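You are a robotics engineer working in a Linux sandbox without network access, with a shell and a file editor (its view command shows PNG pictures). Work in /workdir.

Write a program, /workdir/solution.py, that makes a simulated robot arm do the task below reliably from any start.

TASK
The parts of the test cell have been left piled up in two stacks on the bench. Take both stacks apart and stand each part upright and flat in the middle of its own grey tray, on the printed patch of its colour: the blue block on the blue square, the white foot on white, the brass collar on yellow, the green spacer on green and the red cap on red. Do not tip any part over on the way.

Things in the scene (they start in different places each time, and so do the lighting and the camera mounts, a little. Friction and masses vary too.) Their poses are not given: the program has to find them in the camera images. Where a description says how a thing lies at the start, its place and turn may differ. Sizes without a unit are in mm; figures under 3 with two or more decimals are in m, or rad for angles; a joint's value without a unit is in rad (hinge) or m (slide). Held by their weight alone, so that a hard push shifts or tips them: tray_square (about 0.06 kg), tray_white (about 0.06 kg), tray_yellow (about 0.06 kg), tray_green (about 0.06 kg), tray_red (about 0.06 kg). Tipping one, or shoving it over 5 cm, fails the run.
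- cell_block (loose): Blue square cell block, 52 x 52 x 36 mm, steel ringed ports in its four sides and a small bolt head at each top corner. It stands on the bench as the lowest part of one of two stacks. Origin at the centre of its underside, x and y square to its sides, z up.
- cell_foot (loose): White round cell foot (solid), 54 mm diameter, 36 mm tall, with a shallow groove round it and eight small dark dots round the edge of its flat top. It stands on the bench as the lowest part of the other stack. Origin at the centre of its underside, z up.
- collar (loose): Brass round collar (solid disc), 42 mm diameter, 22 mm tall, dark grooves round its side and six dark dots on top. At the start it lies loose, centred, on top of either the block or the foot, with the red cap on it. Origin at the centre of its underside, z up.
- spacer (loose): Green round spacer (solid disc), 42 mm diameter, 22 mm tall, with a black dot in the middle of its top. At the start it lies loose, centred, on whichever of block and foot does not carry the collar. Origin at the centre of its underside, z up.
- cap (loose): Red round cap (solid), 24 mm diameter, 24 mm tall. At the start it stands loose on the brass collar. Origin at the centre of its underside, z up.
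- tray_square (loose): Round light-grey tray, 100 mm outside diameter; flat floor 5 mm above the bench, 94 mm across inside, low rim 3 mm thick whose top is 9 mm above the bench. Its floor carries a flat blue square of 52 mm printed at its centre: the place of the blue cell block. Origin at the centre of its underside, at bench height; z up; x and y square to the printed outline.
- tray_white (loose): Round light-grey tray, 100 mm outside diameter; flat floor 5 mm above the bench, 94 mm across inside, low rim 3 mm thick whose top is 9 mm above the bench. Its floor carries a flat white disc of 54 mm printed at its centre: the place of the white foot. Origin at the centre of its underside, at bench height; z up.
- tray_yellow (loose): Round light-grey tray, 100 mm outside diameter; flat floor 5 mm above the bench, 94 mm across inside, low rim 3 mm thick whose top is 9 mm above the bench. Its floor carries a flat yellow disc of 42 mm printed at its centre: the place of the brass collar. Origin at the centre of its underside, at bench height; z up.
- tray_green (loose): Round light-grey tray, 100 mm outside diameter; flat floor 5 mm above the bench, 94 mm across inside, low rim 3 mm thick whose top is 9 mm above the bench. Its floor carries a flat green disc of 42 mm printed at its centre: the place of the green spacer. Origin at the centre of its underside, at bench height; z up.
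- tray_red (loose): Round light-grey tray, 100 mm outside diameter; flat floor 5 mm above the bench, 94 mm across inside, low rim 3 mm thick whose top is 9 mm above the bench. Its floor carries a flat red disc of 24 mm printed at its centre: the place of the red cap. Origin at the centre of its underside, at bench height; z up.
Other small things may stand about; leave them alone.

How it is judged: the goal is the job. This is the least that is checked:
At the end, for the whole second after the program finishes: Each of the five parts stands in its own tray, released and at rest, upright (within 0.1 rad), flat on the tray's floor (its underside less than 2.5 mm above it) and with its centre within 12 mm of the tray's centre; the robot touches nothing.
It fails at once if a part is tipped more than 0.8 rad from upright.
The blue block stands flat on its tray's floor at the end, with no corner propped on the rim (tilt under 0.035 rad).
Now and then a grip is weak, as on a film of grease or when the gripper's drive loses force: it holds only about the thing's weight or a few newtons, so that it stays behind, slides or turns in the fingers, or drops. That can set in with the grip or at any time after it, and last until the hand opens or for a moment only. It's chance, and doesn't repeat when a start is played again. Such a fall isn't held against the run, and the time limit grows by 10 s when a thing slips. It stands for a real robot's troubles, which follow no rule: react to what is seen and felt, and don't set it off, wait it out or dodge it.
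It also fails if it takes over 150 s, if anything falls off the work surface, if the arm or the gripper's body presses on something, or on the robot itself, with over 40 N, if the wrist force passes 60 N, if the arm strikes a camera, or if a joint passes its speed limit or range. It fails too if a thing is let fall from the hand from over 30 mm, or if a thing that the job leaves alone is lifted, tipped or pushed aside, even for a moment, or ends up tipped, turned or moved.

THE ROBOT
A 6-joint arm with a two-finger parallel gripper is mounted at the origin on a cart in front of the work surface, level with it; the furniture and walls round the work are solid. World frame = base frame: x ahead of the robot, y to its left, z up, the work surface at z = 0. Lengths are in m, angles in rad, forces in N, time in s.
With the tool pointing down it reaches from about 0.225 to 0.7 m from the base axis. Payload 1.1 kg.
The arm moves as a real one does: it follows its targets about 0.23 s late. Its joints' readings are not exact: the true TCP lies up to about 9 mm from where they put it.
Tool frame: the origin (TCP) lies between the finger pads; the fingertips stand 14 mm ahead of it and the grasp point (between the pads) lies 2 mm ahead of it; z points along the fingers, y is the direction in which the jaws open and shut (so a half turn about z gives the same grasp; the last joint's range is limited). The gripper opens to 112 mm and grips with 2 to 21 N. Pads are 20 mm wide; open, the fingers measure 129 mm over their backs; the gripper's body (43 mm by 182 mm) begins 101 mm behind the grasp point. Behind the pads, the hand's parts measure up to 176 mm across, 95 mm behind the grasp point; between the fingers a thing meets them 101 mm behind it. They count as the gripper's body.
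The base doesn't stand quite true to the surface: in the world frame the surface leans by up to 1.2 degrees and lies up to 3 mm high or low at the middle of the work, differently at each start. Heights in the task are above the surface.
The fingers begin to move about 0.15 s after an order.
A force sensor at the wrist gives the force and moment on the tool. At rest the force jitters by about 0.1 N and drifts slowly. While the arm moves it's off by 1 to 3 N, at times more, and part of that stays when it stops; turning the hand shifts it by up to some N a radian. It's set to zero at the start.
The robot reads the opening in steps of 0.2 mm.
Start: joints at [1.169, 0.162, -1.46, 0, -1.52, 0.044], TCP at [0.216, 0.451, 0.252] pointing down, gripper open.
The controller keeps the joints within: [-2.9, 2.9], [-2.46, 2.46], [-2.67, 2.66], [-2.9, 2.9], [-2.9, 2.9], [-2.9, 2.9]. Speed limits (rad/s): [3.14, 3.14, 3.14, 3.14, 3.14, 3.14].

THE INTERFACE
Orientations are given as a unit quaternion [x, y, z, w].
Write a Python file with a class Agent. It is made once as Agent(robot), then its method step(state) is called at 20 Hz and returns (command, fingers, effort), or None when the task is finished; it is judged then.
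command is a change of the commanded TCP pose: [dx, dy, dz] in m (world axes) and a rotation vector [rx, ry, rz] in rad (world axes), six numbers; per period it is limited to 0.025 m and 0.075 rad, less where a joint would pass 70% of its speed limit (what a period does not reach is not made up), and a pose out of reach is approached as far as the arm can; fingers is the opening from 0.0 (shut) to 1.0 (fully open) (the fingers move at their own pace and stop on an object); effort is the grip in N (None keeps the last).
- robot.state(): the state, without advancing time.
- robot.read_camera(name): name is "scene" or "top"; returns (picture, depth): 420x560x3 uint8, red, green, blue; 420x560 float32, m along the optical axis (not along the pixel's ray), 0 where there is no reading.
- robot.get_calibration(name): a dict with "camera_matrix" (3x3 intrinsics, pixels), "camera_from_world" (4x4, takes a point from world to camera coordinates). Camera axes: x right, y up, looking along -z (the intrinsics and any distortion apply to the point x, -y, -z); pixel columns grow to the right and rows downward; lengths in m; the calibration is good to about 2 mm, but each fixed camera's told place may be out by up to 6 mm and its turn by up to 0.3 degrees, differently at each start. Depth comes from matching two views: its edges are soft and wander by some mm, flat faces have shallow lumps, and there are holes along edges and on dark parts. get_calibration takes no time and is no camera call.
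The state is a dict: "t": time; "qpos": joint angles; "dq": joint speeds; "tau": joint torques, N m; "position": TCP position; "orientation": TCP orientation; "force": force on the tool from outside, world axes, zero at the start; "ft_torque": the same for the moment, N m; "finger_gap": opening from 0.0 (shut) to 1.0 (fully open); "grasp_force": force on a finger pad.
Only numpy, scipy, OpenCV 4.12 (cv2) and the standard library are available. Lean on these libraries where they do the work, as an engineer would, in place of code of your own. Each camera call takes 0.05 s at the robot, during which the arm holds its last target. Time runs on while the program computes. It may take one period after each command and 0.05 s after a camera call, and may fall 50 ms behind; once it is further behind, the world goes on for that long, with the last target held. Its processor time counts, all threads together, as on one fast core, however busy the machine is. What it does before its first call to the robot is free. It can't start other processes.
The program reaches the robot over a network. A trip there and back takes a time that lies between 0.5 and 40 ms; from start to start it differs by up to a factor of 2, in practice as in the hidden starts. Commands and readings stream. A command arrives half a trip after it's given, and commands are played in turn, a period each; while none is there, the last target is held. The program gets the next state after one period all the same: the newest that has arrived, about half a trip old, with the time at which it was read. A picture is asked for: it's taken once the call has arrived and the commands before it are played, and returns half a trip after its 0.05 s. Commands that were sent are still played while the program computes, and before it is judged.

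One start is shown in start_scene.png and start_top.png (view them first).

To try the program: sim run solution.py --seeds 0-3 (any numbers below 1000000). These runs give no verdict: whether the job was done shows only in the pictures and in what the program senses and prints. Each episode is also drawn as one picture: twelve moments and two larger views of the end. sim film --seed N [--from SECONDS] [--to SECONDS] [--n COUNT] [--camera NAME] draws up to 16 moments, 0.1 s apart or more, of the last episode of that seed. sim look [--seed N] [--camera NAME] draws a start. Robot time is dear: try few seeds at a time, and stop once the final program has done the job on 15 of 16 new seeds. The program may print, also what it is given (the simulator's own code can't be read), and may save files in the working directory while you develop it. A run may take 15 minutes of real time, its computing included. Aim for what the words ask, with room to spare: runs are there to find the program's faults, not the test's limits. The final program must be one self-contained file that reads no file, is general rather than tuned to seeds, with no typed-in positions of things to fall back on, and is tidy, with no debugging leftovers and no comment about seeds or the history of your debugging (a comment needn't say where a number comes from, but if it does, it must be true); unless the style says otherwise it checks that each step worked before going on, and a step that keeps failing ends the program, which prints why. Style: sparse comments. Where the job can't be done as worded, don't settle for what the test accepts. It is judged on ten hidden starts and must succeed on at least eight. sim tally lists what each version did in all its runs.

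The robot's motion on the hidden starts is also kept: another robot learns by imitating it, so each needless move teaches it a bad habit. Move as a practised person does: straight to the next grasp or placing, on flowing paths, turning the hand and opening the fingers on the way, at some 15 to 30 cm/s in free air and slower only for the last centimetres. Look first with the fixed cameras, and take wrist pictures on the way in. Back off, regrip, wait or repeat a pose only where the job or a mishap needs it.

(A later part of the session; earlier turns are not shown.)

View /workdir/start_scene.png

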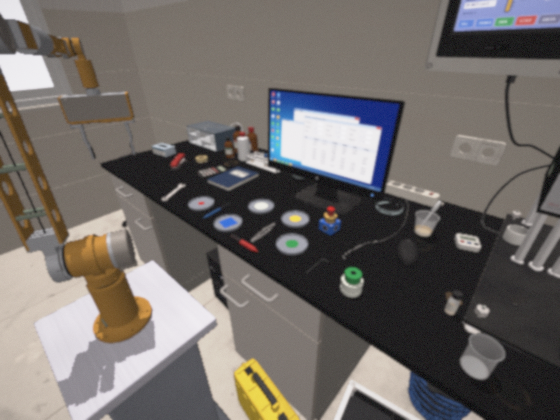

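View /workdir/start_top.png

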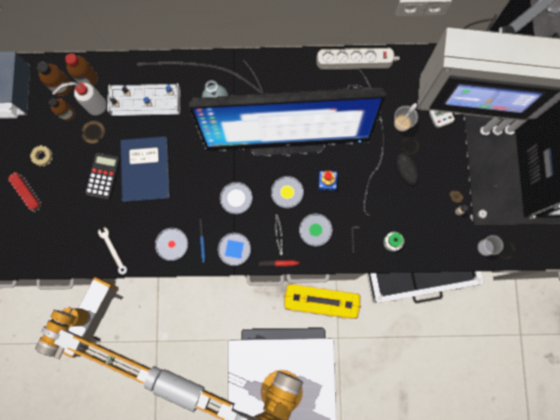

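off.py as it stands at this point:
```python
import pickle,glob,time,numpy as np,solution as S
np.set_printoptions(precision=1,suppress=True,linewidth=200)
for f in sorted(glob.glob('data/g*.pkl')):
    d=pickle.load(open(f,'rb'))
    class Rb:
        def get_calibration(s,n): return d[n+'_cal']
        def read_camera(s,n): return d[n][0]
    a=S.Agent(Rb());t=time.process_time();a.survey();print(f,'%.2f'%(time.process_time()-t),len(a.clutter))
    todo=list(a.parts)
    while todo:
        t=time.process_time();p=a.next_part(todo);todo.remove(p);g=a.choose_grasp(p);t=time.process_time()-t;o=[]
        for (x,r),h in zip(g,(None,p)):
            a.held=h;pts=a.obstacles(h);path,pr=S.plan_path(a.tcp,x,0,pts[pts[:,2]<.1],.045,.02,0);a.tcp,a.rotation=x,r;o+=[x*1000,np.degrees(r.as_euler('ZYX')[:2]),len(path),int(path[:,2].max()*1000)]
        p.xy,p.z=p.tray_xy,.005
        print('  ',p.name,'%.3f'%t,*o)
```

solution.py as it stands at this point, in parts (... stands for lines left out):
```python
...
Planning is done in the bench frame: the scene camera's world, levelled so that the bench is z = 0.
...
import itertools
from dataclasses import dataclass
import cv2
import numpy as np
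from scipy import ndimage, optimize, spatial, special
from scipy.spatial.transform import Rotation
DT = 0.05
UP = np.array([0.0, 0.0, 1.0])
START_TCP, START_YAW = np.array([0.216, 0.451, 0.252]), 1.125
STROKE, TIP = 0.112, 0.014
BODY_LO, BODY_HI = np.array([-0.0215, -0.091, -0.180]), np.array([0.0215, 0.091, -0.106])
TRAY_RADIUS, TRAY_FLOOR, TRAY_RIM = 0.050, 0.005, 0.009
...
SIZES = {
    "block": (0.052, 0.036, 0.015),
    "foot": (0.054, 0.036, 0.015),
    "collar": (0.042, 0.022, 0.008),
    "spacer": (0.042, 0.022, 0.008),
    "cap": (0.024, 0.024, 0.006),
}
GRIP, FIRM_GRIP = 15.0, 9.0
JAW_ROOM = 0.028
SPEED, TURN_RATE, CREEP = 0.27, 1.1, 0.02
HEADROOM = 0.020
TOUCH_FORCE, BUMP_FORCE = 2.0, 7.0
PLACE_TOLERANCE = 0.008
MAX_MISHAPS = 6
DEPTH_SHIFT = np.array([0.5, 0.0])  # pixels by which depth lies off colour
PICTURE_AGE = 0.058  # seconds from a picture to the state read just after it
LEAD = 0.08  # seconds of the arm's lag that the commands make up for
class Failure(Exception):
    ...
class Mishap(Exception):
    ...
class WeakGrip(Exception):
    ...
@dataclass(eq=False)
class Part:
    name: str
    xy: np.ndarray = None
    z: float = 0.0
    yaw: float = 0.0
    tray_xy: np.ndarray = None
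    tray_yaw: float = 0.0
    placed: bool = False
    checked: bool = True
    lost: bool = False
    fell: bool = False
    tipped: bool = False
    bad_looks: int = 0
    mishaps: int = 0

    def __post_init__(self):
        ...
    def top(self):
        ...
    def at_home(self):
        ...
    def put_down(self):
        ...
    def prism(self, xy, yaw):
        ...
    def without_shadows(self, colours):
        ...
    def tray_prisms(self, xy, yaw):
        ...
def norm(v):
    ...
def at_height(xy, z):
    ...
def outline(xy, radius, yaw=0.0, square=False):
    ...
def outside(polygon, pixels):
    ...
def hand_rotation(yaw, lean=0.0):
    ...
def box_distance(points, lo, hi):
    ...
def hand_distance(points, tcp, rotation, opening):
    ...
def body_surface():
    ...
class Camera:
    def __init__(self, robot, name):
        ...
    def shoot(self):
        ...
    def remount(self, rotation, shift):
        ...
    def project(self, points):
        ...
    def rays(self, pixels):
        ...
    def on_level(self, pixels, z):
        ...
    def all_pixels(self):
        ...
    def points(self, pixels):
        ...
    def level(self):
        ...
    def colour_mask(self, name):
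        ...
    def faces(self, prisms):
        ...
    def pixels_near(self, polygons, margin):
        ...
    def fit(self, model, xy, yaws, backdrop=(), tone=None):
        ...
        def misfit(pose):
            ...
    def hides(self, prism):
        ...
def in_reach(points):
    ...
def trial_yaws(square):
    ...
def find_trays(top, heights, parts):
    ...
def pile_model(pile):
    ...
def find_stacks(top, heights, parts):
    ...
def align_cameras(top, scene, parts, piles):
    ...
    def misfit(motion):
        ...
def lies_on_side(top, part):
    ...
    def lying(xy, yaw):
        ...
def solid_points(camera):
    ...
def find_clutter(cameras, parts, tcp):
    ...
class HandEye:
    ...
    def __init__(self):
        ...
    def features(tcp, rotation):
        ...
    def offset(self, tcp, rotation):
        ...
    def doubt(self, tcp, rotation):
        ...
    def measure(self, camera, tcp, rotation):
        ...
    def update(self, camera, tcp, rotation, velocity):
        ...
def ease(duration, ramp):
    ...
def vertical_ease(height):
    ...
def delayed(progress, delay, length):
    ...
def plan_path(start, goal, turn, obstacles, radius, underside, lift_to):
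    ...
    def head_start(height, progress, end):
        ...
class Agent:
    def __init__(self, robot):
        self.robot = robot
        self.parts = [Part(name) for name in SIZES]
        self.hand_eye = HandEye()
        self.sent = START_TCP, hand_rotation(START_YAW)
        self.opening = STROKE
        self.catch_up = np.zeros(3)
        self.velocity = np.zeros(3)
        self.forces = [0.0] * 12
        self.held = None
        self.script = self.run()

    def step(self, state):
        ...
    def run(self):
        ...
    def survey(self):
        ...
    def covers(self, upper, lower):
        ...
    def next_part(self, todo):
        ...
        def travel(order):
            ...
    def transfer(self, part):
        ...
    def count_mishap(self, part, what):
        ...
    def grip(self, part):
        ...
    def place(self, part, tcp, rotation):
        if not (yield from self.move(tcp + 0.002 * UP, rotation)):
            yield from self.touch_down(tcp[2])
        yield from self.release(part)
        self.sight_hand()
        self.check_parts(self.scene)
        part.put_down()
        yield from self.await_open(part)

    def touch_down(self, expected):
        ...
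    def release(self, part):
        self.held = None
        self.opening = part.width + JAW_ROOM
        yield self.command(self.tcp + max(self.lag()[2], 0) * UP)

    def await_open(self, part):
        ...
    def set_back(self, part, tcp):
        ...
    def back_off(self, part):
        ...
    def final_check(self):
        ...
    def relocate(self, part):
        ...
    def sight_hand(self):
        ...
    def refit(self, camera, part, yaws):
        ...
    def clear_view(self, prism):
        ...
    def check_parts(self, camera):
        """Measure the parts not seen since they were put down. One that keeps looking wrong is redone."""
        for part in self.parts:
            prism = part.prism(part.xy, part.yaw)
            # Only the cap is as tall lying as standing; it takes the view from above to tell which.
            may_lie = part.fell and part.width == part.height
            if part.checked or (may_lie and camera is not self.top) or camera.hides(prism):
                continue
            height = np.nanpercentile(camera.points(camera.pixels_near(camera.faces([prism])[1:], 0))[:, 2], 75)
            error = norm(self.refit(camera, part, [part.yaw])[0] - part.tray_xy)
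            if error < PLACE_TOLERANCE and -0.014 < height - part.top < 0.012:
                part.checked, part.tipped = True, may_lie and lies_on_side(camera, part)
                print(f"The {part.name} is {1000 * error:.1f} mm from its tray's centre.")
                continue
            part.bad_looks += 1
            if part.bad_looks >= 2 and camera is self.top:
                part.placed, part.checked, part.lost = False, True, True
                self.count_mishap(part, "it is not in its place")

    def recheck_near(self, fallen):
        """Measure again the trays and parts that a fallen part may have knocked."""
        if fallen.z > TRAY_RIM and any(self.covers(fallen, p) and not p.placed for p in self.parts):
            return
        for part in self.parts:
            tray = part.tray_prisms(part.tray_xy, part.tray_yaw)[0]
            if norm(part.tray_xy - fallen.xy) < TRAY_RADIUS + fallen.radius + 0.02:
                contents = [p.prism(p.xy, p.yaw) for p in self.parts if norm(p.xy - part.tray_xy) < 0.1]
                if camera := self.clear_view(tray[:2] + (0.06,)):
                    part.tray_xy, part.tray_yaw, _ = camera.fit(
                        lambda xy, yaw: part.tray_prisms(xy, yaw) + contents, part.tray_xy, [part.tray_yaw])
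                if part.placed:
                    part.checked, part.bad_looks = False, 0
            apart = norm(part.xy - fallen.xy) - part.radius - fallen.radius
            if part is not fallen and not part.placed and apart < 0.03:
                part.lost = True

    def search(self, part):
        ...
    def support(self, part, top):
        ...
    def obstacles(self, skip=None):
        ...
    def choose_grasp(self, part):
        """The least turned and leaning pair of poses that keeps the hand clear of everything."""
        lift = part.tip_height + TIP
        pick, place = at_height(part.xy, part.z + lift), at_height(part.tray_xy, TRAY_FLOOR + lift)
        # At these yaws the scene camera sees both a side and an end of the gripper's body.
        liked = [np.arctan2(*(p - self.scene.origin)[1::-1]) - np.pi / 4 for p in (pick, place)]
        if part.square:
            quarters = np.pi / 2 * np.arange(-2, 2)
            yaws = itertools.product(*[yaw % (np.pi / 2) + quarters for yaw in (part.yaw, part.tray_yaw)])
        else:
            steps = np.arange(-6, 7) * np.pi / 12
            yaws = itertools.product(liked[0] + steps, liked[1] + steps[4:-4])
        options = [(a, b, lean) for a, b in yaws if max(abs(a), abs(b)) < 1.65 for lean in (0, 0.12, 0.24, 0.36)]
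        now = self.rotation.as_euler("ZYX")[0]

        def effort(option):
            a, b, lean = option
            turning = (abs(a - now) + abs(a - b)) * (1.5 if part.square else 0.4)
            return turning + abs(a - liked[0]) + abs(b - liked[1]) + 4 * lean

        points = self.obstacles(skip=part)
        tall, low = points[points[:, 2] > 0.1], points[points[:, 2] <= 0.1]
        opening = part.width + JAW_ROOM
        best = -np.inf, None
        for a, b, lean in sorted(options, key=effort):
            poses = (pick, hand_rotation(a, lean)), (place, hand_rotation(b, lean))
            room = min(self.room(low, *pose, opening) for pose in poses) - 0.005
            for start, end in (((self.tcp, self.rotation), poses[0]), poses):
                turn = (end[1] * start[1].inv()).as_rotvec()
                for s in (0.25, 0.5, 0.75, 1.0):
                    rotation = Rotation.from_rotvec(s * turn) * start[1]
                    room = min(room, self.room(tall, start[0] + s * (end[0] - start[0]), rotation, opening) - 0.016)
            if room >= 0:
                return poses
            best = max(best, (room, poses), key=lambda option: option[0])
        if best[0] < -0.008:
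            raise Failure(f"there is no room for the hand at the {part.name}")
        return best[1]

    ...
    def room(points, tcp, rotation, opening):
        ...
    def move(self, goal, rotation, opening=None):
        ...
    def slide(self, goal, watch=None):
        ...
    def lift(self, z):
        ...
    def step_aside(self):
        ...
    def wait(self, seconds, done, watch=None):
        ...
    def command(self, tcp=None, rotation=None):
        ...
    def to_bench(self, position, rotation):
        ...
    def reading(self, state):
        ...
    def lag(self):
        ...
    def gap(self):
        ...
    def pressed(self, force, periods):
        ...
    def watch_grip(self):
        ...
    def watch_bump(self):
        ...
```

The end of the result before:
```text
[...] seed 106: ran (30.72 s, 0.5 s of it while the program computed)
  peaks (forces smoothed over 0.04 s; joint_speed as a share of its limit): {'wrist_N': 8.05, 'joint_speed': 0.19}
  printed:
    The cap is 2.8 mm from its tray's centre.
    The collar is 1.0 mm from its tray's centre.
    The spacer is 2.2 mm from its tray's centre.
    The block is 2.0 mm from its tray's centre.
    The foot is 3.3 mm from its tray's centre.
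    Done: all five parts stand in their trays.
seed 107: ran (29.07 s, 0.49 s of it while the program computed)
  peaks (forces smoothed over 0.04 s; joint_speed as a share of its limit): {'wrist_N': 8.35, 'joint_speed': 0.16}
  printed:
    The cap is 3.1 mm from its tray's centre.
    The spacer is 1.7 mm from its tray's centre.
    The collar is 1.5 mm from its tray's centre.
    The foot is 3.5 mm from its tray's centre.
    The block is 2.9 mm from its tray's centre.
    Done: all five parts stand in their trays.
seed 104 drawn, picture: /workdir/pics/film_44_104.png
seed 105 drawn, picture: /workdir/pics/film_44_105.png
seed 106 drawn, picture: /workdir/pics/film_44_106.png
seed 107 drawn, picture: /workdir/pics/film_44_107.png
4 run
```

```bash
cd /workdir; cat > ends.py <<'E'
import cv2,sys,numpy as np
o=[]
for f in sys.argv[1:]:
    im=cv2.imread(f);a=cv2.resize(im[675+150:675+310,120:480],None,fx=2.6,fy=2.6,interpolation=cv2.INTER_CUBIC);b=cv2.resize(im[675+170:675+330,740:1100],None,fx=2.6,fy=2.6,interpolation=cv2.INTER_CUBIC)
    cv2.putText(a,f[-7:-4],(5,25),0,.9,(0,255,255),2);o.append(np.hstack([a,b]))
cv2.imwrite('m%s.png'%f[-7:-4],np.vstack(o))
E
python3 ends.py pics/film_40_10*.png; python3 ends.py pics/film_44_10*.png
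```

View /workdir/m103.png

View /workdir/m107.png

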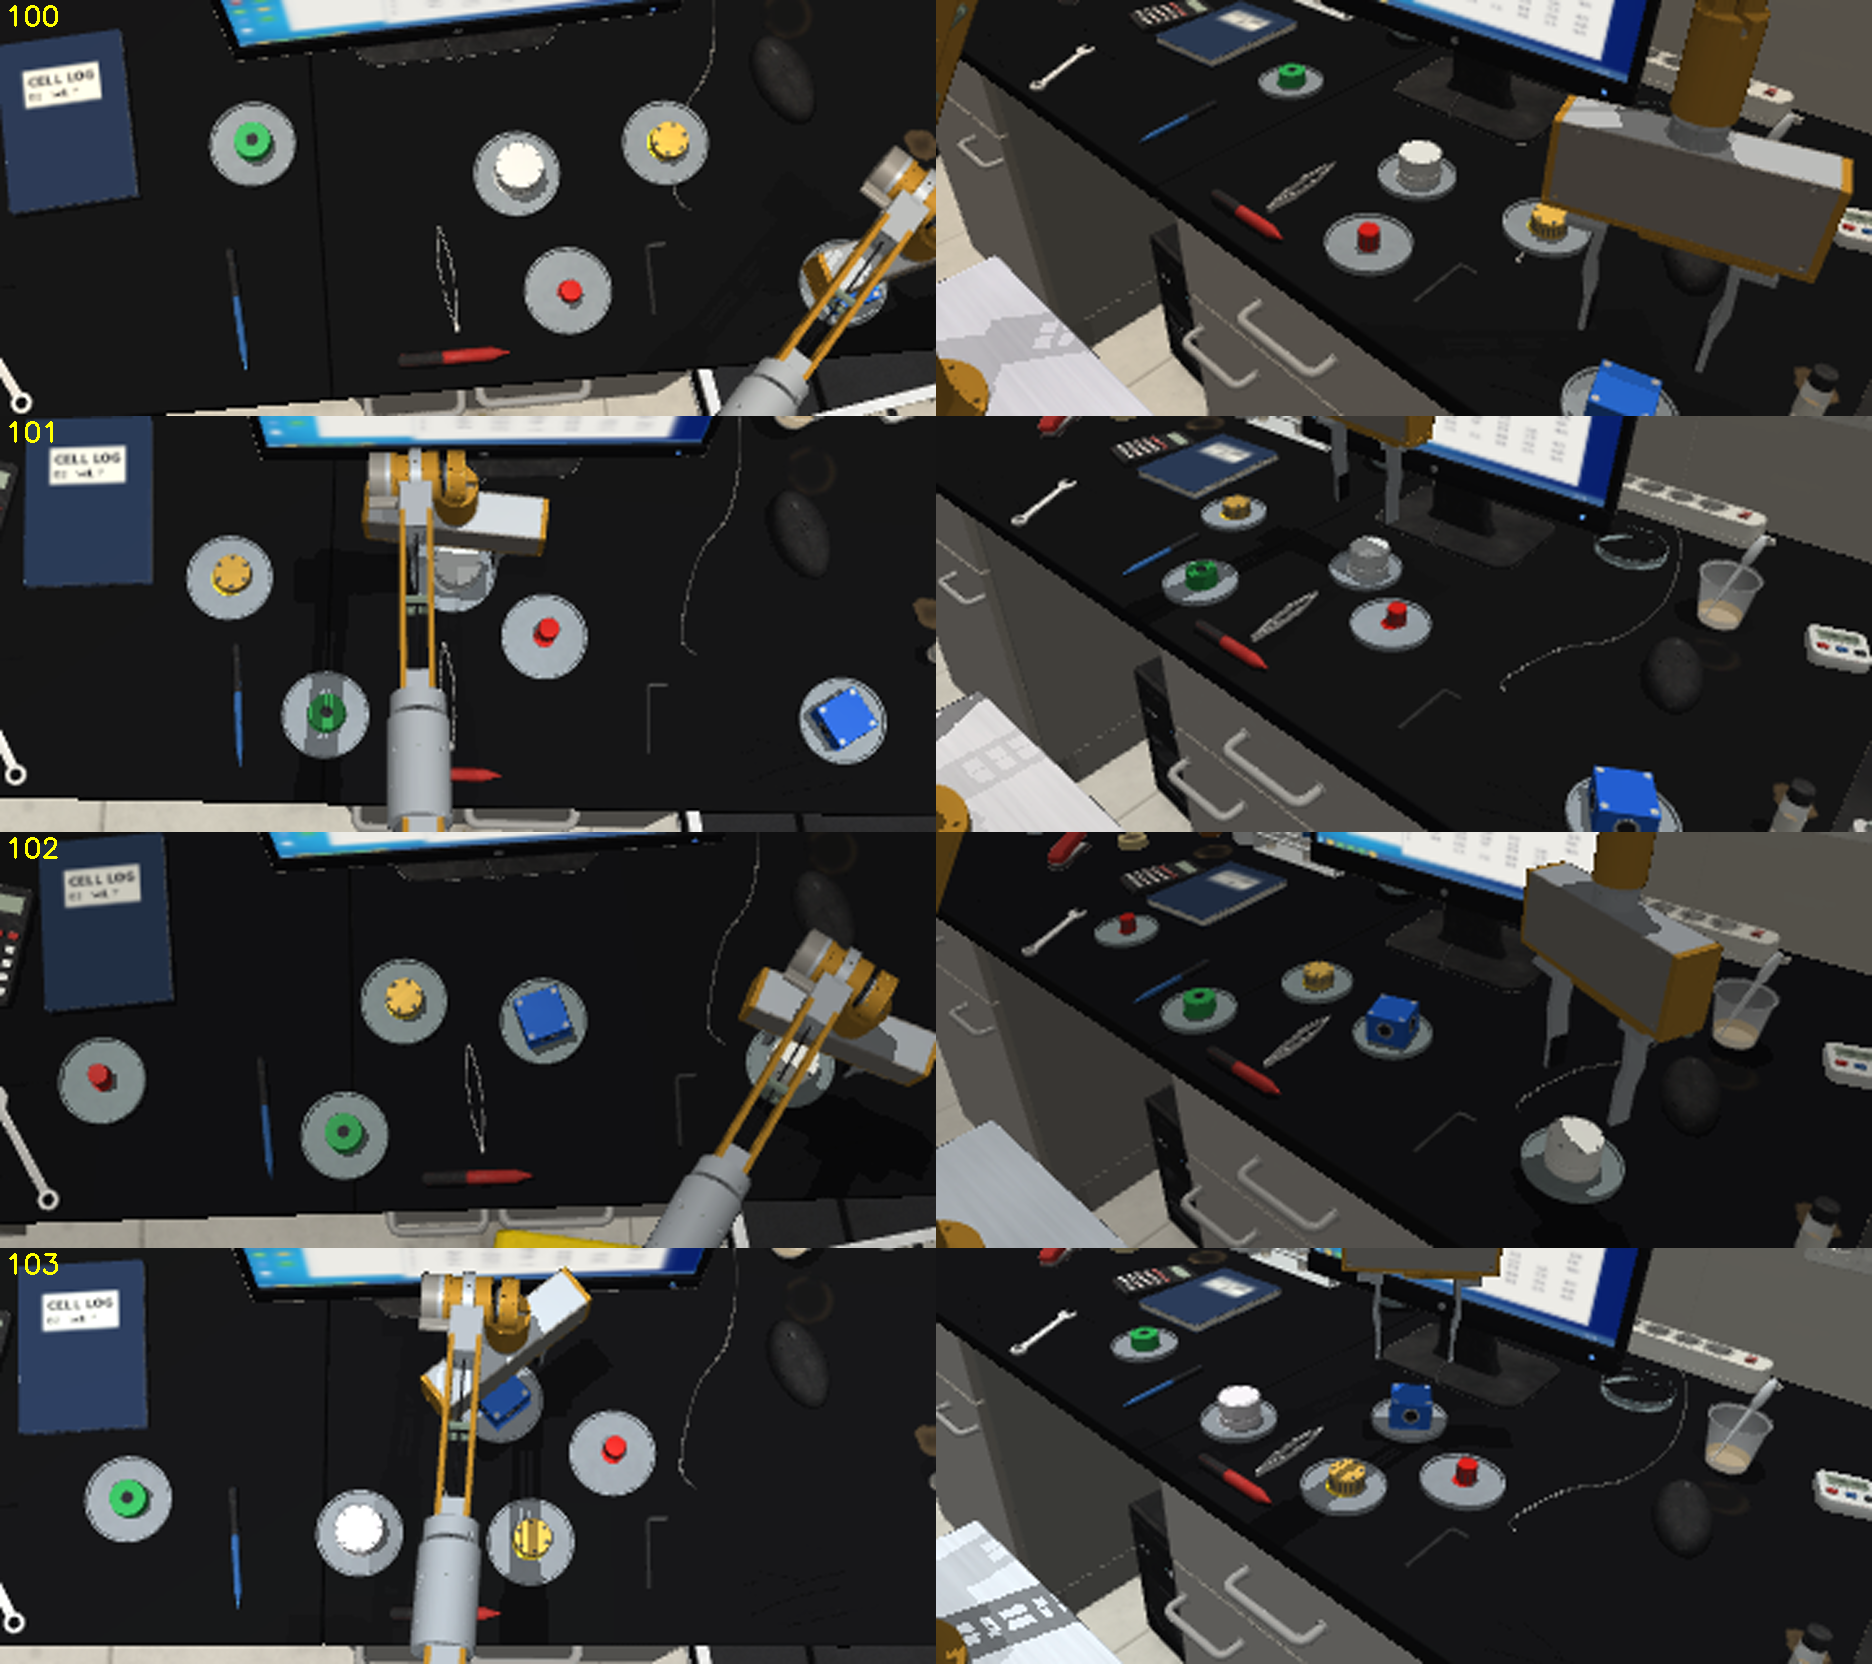

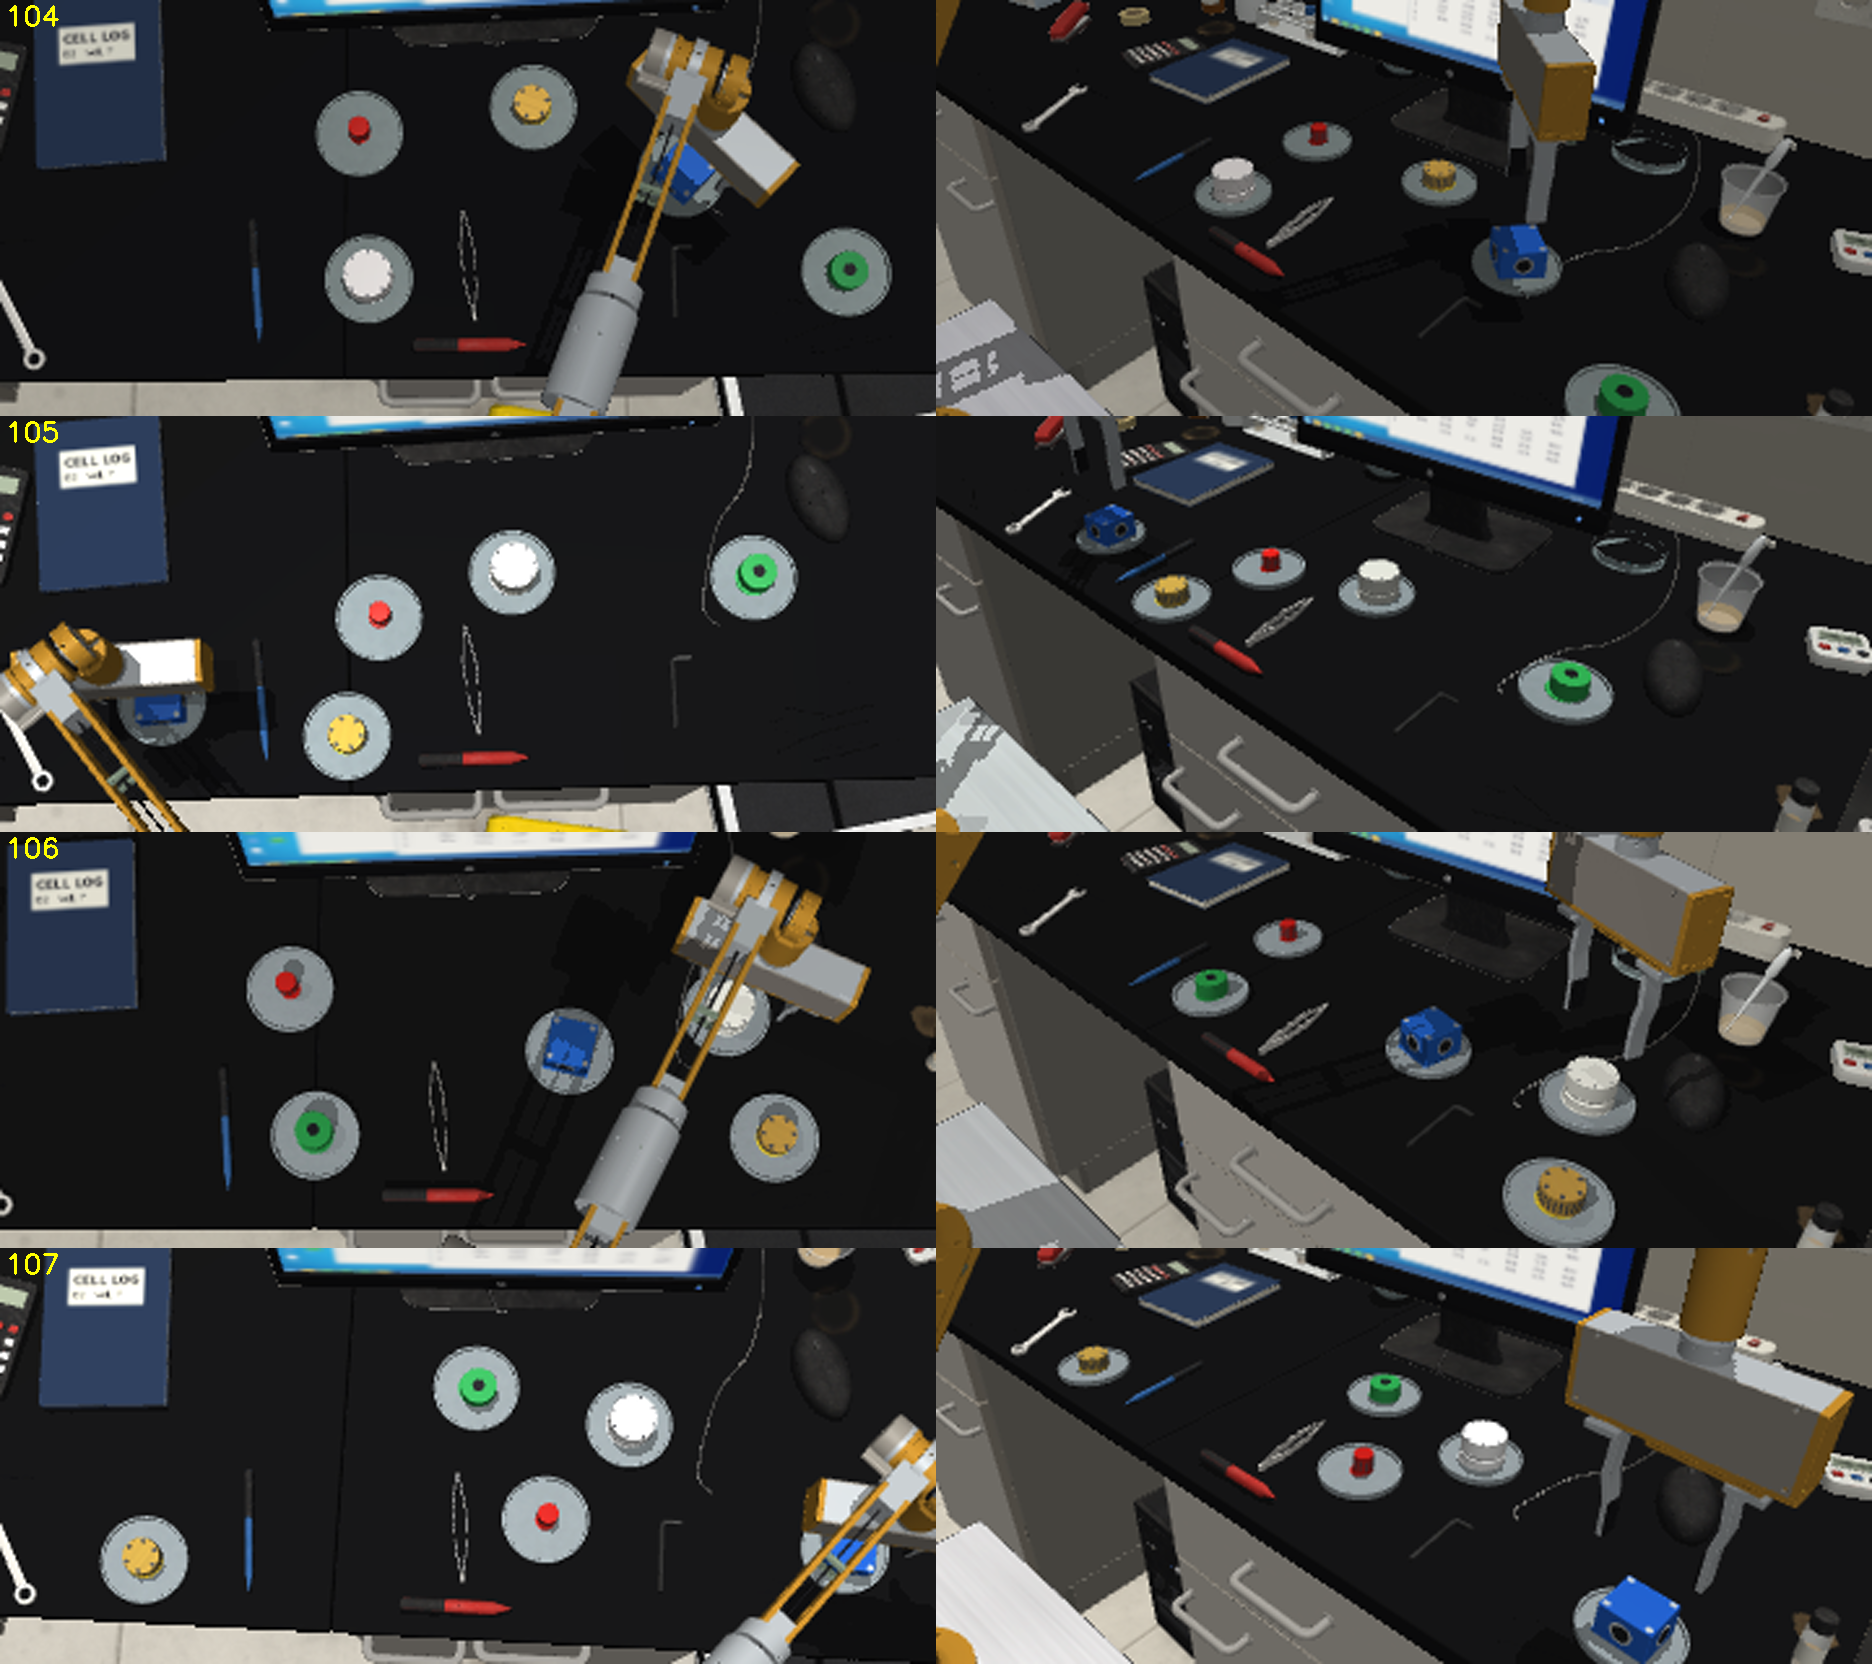

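```bash
cd /workdir; python3 - <<'E'
s=open('solution.py').read()
def rep(a,b):
    global s
    assert s.count(a)==1,a
    s=s.replace(a,b)
rep("""    tray_yaw: float = 0.0
""","""    tray_yaw: float = 0.0
    aimed_at: np.ndarray = None
""")
rep("""        self.check_parts(self.scene)
        part.put_down()
""","""        self.check_parts(self.scene)
        part.put_down()
        part.aimed_at = tcp[:2]
""")
rep("""            error = norm(self.refit(camera, part, [part.yaw])[0] - part.tray_xy)
""","""            xy, _ = self.refit(camera, part, [part.yaw])
            if camera is self.top and part.aimed_at is not None and norm(xy - part.aimed_at) < 0.014:
                self.misses.append(xy - part.aimed_at)
                part.aimed_at = None
            error = norm(xy - part.tray_xy)
""")
rep("""        pick, place = at_height(part.xy, part.z + lift), at_height(part.tray_xy, TRAY_FLOOR + lift)
""","""        usual_miss = np.sum(self.misses, 0) / (len(self.misses) + 0.6)
        pick, place = at_height(part.xy, part.z + lift), at_height(part.tray_xy - usual_miss, TRAY_FLOOR + lift)
""")
rep("""        self.held = None
        self.script""","""        self.misses = []
        self.held = None
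        self.script""")
rep("""                if part.placed:
                    part.checked, part.bad_looks = False, 0
""","""                if part.placed:
                    part.checked, part.bad_looks, part.aimed_at = False, 0, None
""")
open('solution.py','w').write(s)
E
python3 off.py | tail -3; awk 'length>120' solution.py; sim run solution.py --seeds 200-203; sim run solution.py --seeds 204-207
```

```text
   spacer 0.003 [658.7 128.3  58. ] [-0.1  0. ] 27 97 [ 473.5 -400.9   27. ] [-26.7   0. ] 55 75
   foot 0.002 [447.1 102.1  29. ] [8.9 0. ] 57 75 [405.2 363.8  34. ] [19.3  0. ] 32 49
   block 0.012 [658.7 128.3  29. ] [-25.4 -20.6] 46 80 [ 650.5 -206.4   34. ] [  4.1 -20.6] 37 49
seed 200: ran (33.93 s, 0.49 s of it while the program computed)
  peaks (forces smoothed over 0.04 s; joint_speed as a share of its limit): {'wrist_N': 6.8, 'joint_speed': 0.3}
  printed:
    The spacer is 5.6 mm from its tray's centre.
    The cap is 2.8 mm from its tray's centre.
    The collar is 0.2 mm from its tray's centre.
    21.7 s, block: the part slipped out of the jaws.
    The block is 1.8 mm from its tray's centre.
    The foot is 3.3 mm from its tray's centre.
    Done: all five parts stand in their trays.
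seed 201: ran (28.01 s, 0.48 s of it while the program computed)
  peaks (forces smoothed over 0.04 s; joint_speed as a share of its limit): {'wrist_N': 7.86, 'joint_speed': 0.2}
  printed:
    The spacer is 0.4 mm from its tray's centre.
    The cap is 0.3 mm from its tray's centre.
    The block is 2.0 mm from its tray's centre.
    The collar is 0.2 mm from its tray's centre.
    The foot is 3.0 mm from its tray's centre.
    Done: all five parts stand in their trays.
seed 202: ran (29.45 s, 0.5 s of it while the program computed)
  peaks (forces smoothed over 0.04 s; joint_speed as a share of its limit): {'wrist_N': 6.8, 'joint_speed': 0.25}
  printed:
    The cap is 4.8 mm from its tray's centre.
    The collar is 3.2 mm from its tray's centre.
    The block is 4.4 mm from its tray's centre.
    The spacer is 1.9 mm from its tray's centre.
    The foot is 3.6 mm from its tray's centre.
    Done: all five parts stand in their trays.
seed 203: ran (31.73 s, 0.53 s of it while the program computed)
  peaks (forces smoothed over 0.04 s; joint_speed as a share of its limit): {'wrist_N': 7.73, 'joint_speed': 0.22}
  printed:
    The spacer is 3.3 mm from its tray's centre.
    The cap is 4.0 mm from its tray's centre.
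    The collar is 0.6 mm from its tray's centre.
    The foot is 1.1 mm from its tray's centre.
    The block is 1.2 mm from its tray's centre.
    Done: all five parts stand in their trays.
seed 200 drawn, picture: /workdir/pics/film_48_200.png
seed 201 drawn, picture: /workdir/pics/film_48_201.png
seed 202 drawn, picture: /workdir/pics/film_48_202.png
seed 203 drawn, picture: /workdir/pics/film_48_203.png
4 run
seed 204: ran (31.52 s, 0.49 s of it while the program computed)
  peaks (forces smoothed over 0.04 s; joint_speed as a share of its limit): {'wrist_N': 5.65, 'joint_speed': 0.17}
  printed:
    The cap is 5.2 mm from its tray's centre.
    The spacer is 1.9 mm from its tray's centre.
    The block is 4.0 mm from its tray's centre.
    The collar is 0.8 mm from its tray's centre.
    The foot is 0.8 mm from its tray's centre.
    Done: all five parts stand in their trays.
seed 205: ran (32.03 s, 0.52 s of it while the program computed)
  peaks (forces smoothed over 0.04 s; joint_speed as a share of its limit): {'wrist_N': 8.96, 'joint_speed': 0.25}
  printed:
    The spacer is 0.7 mm from its tray's centre.
    The cap is 3.8 mm from its tray's centre.
    The collar is 1.1 mm from its tray's centre.
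    The block is 3.7 mm from its tray's centre.
    The foot is 2.6 mm from its tray's centre.
    Done: all five parts stand in their trays.
seed 206: ran (32.41 s, 0.5 s of it while the program computed)
  peaks (forces smoothed over 0.04 s; joint_speed as a share of its limit): {'wrist_N': 9.29, 'joint_speed': 0.23}
  printed:
    The spacer is 1.8 mm from its tray's centre.
    The cap is 3.8 mm from its tray's centre.
    The collar is 2.0 mm from its tray's centre.
    The foot is 0.8 mm from its tray's centre.
    The block is 5.0 mm from its tray's centre.
    Done: all five parts stand in their trays.
seed 207: ran (31.8 s, 0.49 s of it while the program computed)
  peaks (forces smoothed over 0.04 s; joint_speed as a share of its limit): {'wrist_N': 9.78, 'joint_speed': 0.27}
  printed:
    The cap is 2.9 mm from its tray's centre.
    The collar is 1.2 mm from its tray's centre.
    The block is 3.4 mm from its tray's centre.
    The spacer is 1.3 mm from its tray's centre.
    The foot is 3.5 mm from its tray's centre.
    Done: all five parts stand in their trays.
seed 204 drawn, picture: /workdir/pics/film_52_204.png
seed 205 drawn, picture: /workdir/pics/film_52_205.png
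seed 206 drawn, picture: /workdir/pics/film_52_206.png
seed 207 drawn, picture: /workdir/pics/film_52_207.png
4 run
```

```bash
cd /workdir; sim run solution.py --seeds 208-211; sim run solution.py --seeds 212-215; sim tally | tail -20
cat > ends.py <<'E'
import cv2,sys,glob,numpy as np
for g in (range(200,208),range(208,216)):
  o=[]
  for s in g:
    im=cv2.imread(glob.glob(f'pics/film_*_{s}.png')[0]);a=im[675+165:675+305,120:480];b=im[675+190:675+365,770:1050]
    a=cv2.resize(a,(540,210),interpolation=cv2.INTER_CUBIC);a=np.vstack([a,np.zeros((52,540,3),'u1')]);b=cv2.resize(b,(420,262),interpolation=cv2.INTER_CUBIC)
    cv2.putText(a,str(s),(5,250),0,.9,(0,255,255),2);o.append(np.hstack([a,b]))
  cv2.imwrite(f'e{g[0]}.png',np.vstack([np.hstack(o[i:i+2]) for i in range(0,8,2)]))
E
python3 ends.py
```

View /workdir/e200.png

View /workdir/e208.png

```text
seed 208: ran (28.52 s, 0.51 s of it while the program computed)
  peaks (forces smoothed over 0.04 s; joint_speed as a share of its limit): {'wrist_N': 6.49, 'joint_speed': 0.3}
  printed:
    The spacer is 2.2 mm from its tray's centre.
    The block is 1.1 mm from its tray's centre.
    The cap is 0.3 mm from its tray's centre.
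    The collar is 1.3 mm from its tray's centre.
    The foot is 2.7 mm from its tray's centre.
    Done: all five parts stand in their trays.
seed 209: ran (31.67 s, 0.53 s of it while the program computed)
  peaks (forces smoothed over 0.04 s; joint_speed as a share of its limit): {'wrist_N': 7.54, 'joint_speed': 0.21}
  printed:
    The cap is 3.7 mm from its tray's centre.
    The spacer is 1.7 mm from its tray's centre.
    13.6 s, collar: the grip is weak.
    14.6 s, collar: the part slipped out of the jaws.
    The collar is 1.2 mm from its tray's centre.
    The foot is 1.8 mm from its tray's centre.
    The block is 1.8 mm from its tray's centre.
    Done: all five parts stand in their trays.
seed 210: ran (27.48 s, 0.53 s of it while the program computed)
  peaks (forces smoothed over 0.04 s; joint_speed as a share of its limit): {'wrist_N': 8.7, 'joint_speed': 0.32}
  printed:
    The spacer is 1.3 mm from its tray's centre.
    The cap is 2.5 mm from its tray's centre.
    The collar is 1.0 mm from its tray's centre.
    The foot is 3.7 mm from its tray's centre.
    The block is 2.7 mm from its tray's centre.
    Done: all five parts stand in their trays.
seed 211: ran (32.25 s, 0.51 s of it while the program computed)
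  peaks (forces smoothed over 0.04 s; joint_speed as a share of its limit): {'wrist_N': 7.12, 'joint_speed': 0.34}
  printed:
    The cap is 2.5 mm from its tray's centre.
    The collar is 1.6 mm from its tray's centre.
    The spacer is 1.1 mm from its tray's centre.
    25.3 s, foot: the grip is weak.
    The block is 2.9 mm from its tray's centre.
    The foot is 2.4 mm from its tray's centre.
    Done: all five parts stand in their trays.
seed 208 drawn, picture: /workdir/pics/film_56_208.png
seed 209 drawn, picture: /workdir/pics/film_56_209.png
seed 210 drawn, picture: /workdir/pics/film_56_210.png
seed 211 drawn, picture: /workdir/pics/film_56_211.png
4 run
seed 212: ran (28.77 s, 0.51 s of it while the program computed)
  peaks (forces smoothed over 0.04 s; joint_speed as a share of its limit): {'wrist_N': 8.81, 'joint_speed': 0.29}
  printed:
    The cap is 0.9 mm from its tray's centre.
    The spacer is 3.0 mm from its tray's centre.
    The collar is 1.6 mm from its tray's centre.
    The block is 1.9 mm from its tray's centre.
    The foot is 1.5 mm from its tray's centre.
    Done: all five parts stand in their trays.
seed 213: ran (28.56 s, 0.48 s of it while the program computed)
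  peaks (forces smoothed over 0.04 s; joint_speed as a share of its limit): {'wrist_N': 7.43, 'joint_speed': 0.39}
  printed:
    The spacer is 1.7 mm from its tray's centre.
    The foot is 2.5 mm from its tray's centre.
    The cap is 2.1 mm from its tray's centre.
    The collar is 0.9 mm from its tray's centre.
    The block is 2.3 mm from its tray's centre.
    Done: all five parts stand in their trays.
seed 214: ran (30.97 s, 0.5 s of it while the program computed)
  peaks (forces smoothed over 0.04 s; joint_speed as a share of its limit): {'wrist_N': 8.23, 'joint_speed': 0.43}
  printed:
    The cap is 3.7 mm from its tray's centre.
    The collar is 1.9 mm from its tray's centre.
    The spacer is 3.8 mm from its tray's centre.
    The block is 3.0 mm from its tray's centre.
    The foot is 2.3 mm from its tray's centre.
    Done: all five parts stand in their trays.
seed 215: ran (30.9 s, 0.49 s of it while the program computed)
  peaks (forces smoothed over 0.04 s; joint_speed as a share of its limit): {'wrist_N': 6.3, 'joint_speed': 0.31}
  printed:
    The cap is 1.6 mm from its tray's centre.
    The spacer is 3.1 mm from its tray's centre.
    The collar is 2.5 mm from its tray's centre.
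    The block is 1.0 mm from its tray's centre.
    The foot is 1.6 mm from its tray's centre.
    Done: all five parts stand in their trays.
seed 212 drawn, picture: /workdir/pics/film_60_212.png
seed 213 drawn, picture: /workdir/pics/film_60_213.png
seed 214 drawn, picture: /workdir/pics/film_60_214.png
seed 215 drawn, picture: /workdir/pics/film_60_215.png
4 run
version 1, grab.py: 2 runs, on seeds 0-1; peak wrist force 0 N, highest fall 0 mm, largest shift of a thing to be left alone 0 mm
version 2, grab.py: 16 runs, on seeds 0-15; peak wrist force 0 N, highest fall 0 mm, largest shift of a thing to be left alone 0 mm
version 3, probe.py: 2 runs, on seeds 0-1; peak wrist force 1 N, highest fall 0 mm, largest shift of a thing to be left alone 0 mm
version 4, dev.py: 2 runs, on seeds 0,13; peak wrist force 7 N, highest fall 0 mm, largest shift of a thing to be left alone 0 mm
version 5, dev.py: 2 runs, on seeds 0,13; peak wrist force 7 N, highest fall 0 mm, largest shift of a thing to be left alone 0 mm
version 6, dev.py: 4 runs, on seeds 1-4; peak wrist force 9 N, highest fall 0 mm, largest shift of a thing to be left alone 0 mm
version 7, dev.py: 3 runs, on seeds 5-7; peak wrist force 16 N, highest fall 55 mm, largest shift of a thing to be left alone 0 mm
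version 8, dev.py: 3 runs, on seeds 5,11-12; peak wrist force 1 N, highest fall 1 mm, largest shift of a thing to be left alone 0 mm
version 9, dev.py: 2 runs, on seeds 8,13; peak wrist force 7 N, highest fall 0 mm, largest shift of a thing to be left alone 0 mm
version 10, solution.py: 8 runs, on seeds 100-107; peak wrist force 10 N, highest fall 0 mm, largest shift of a thing to be left alone 0 mm
version 11, solution.py as it stands: 16 runs, on seeds 200-215; peak wrist force 10 N, highest fall 0 mm, largest shift of a thing to be left alone 0 mm
```

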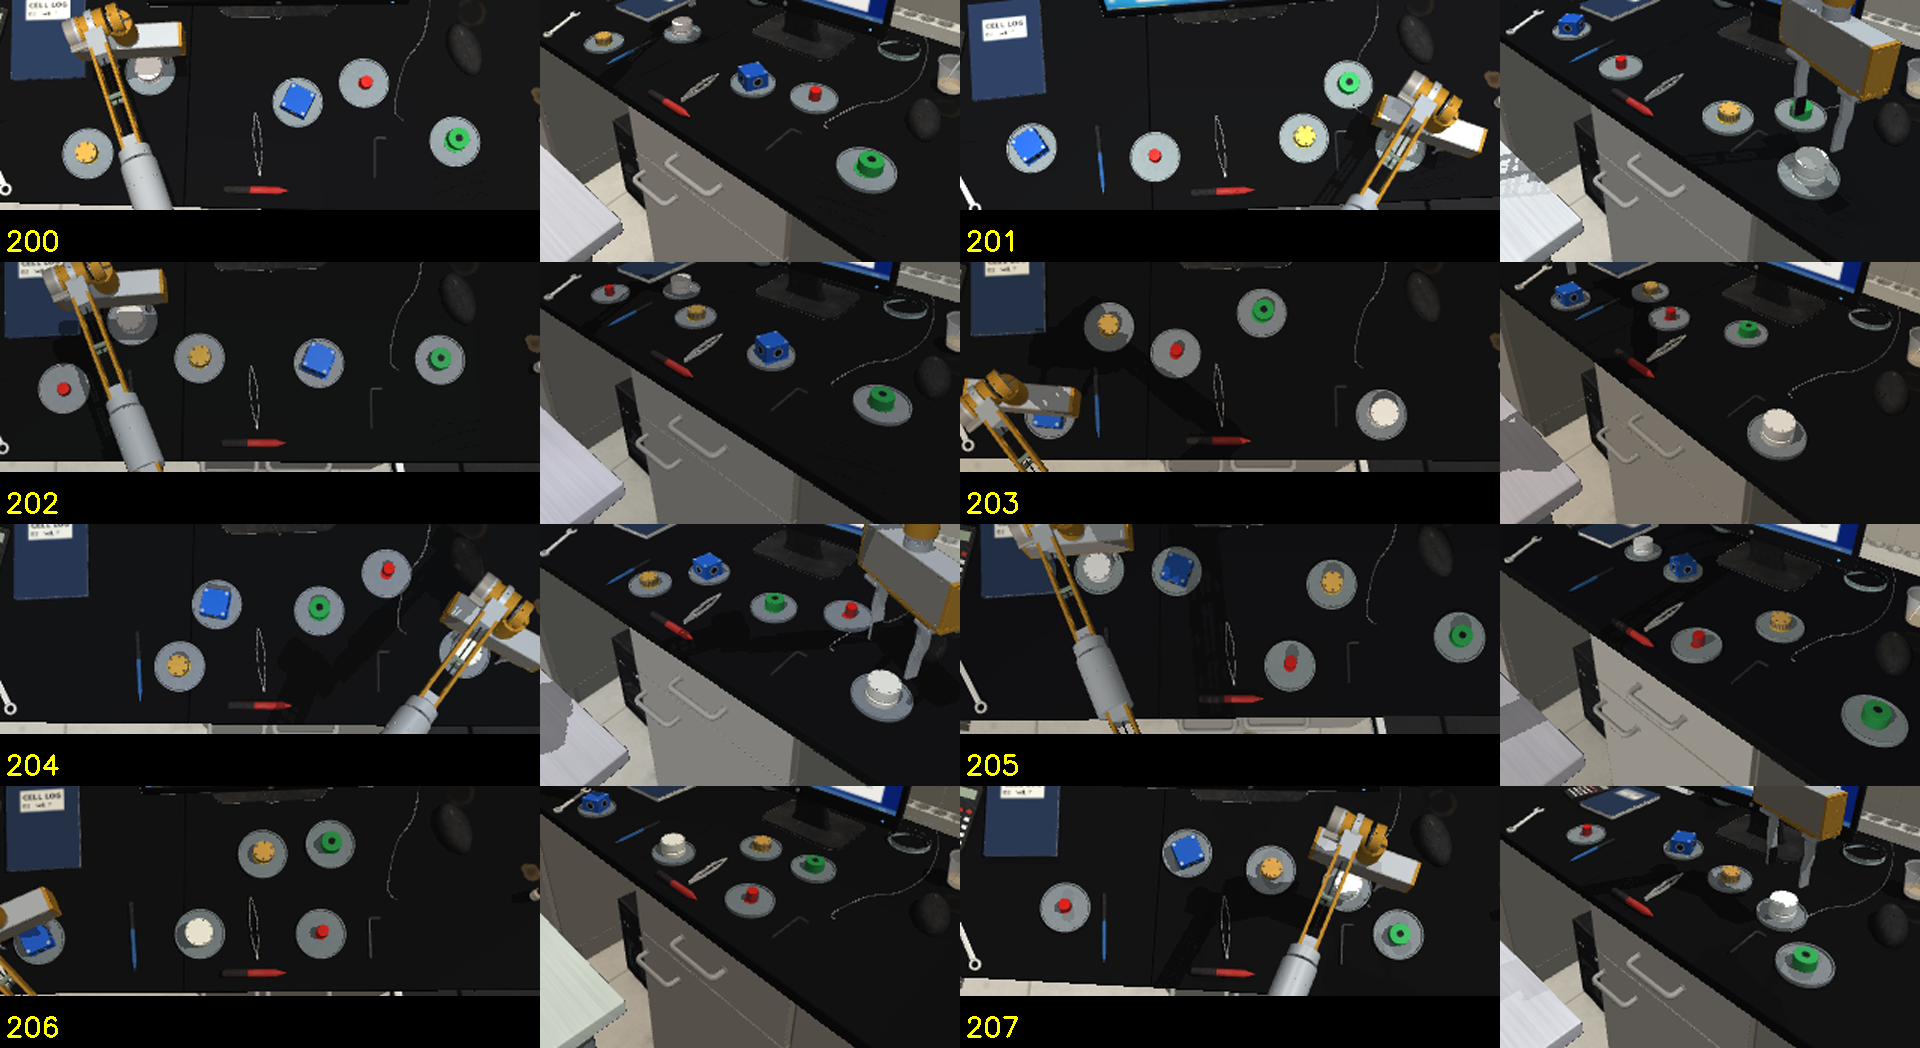

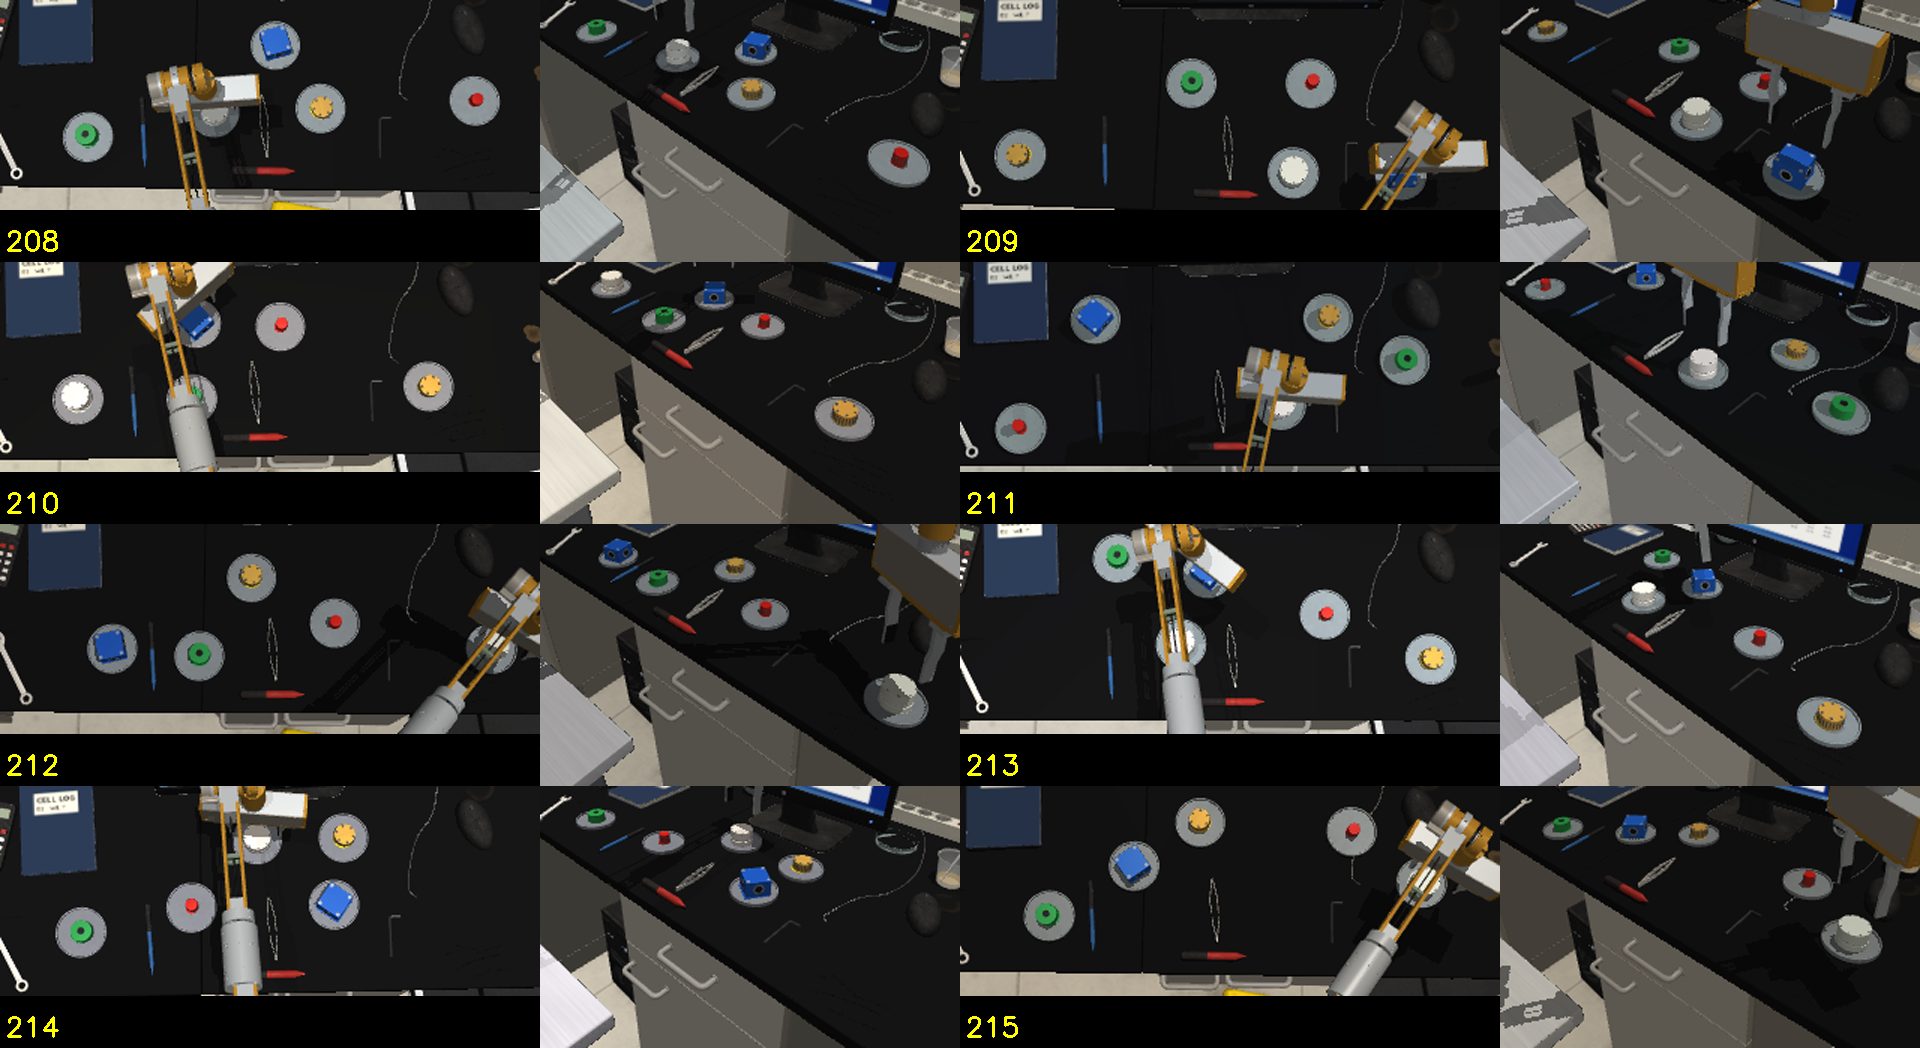

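```bash
cd /workdir; rm -rf data up __pycache__ an*.py m*.py m*.png v.py v_*.png e20*.png chk.py crop.py dev.py ends.py grab.py lg.py off.py probe.py prof.py sp.py sq.py tail*.py; ls; grep -n -i -E "seed|debug|open\(|pickle" solution.py; sim tally | tail -1
```

```text
pics
solution.py
start_scene.png
start_top.png
601:        yield from self.await_open(part)
618:    def await_open(self, part):
629:        yield from self.await_open(part)
639:        yield from self.await_open(part)
version 11, solution.py as it stands: 16 runs, on seeds 200-215; peak wrist force 10 N, highest fall 0 mm, largest shift of a thing to be left alone 0 mm
```

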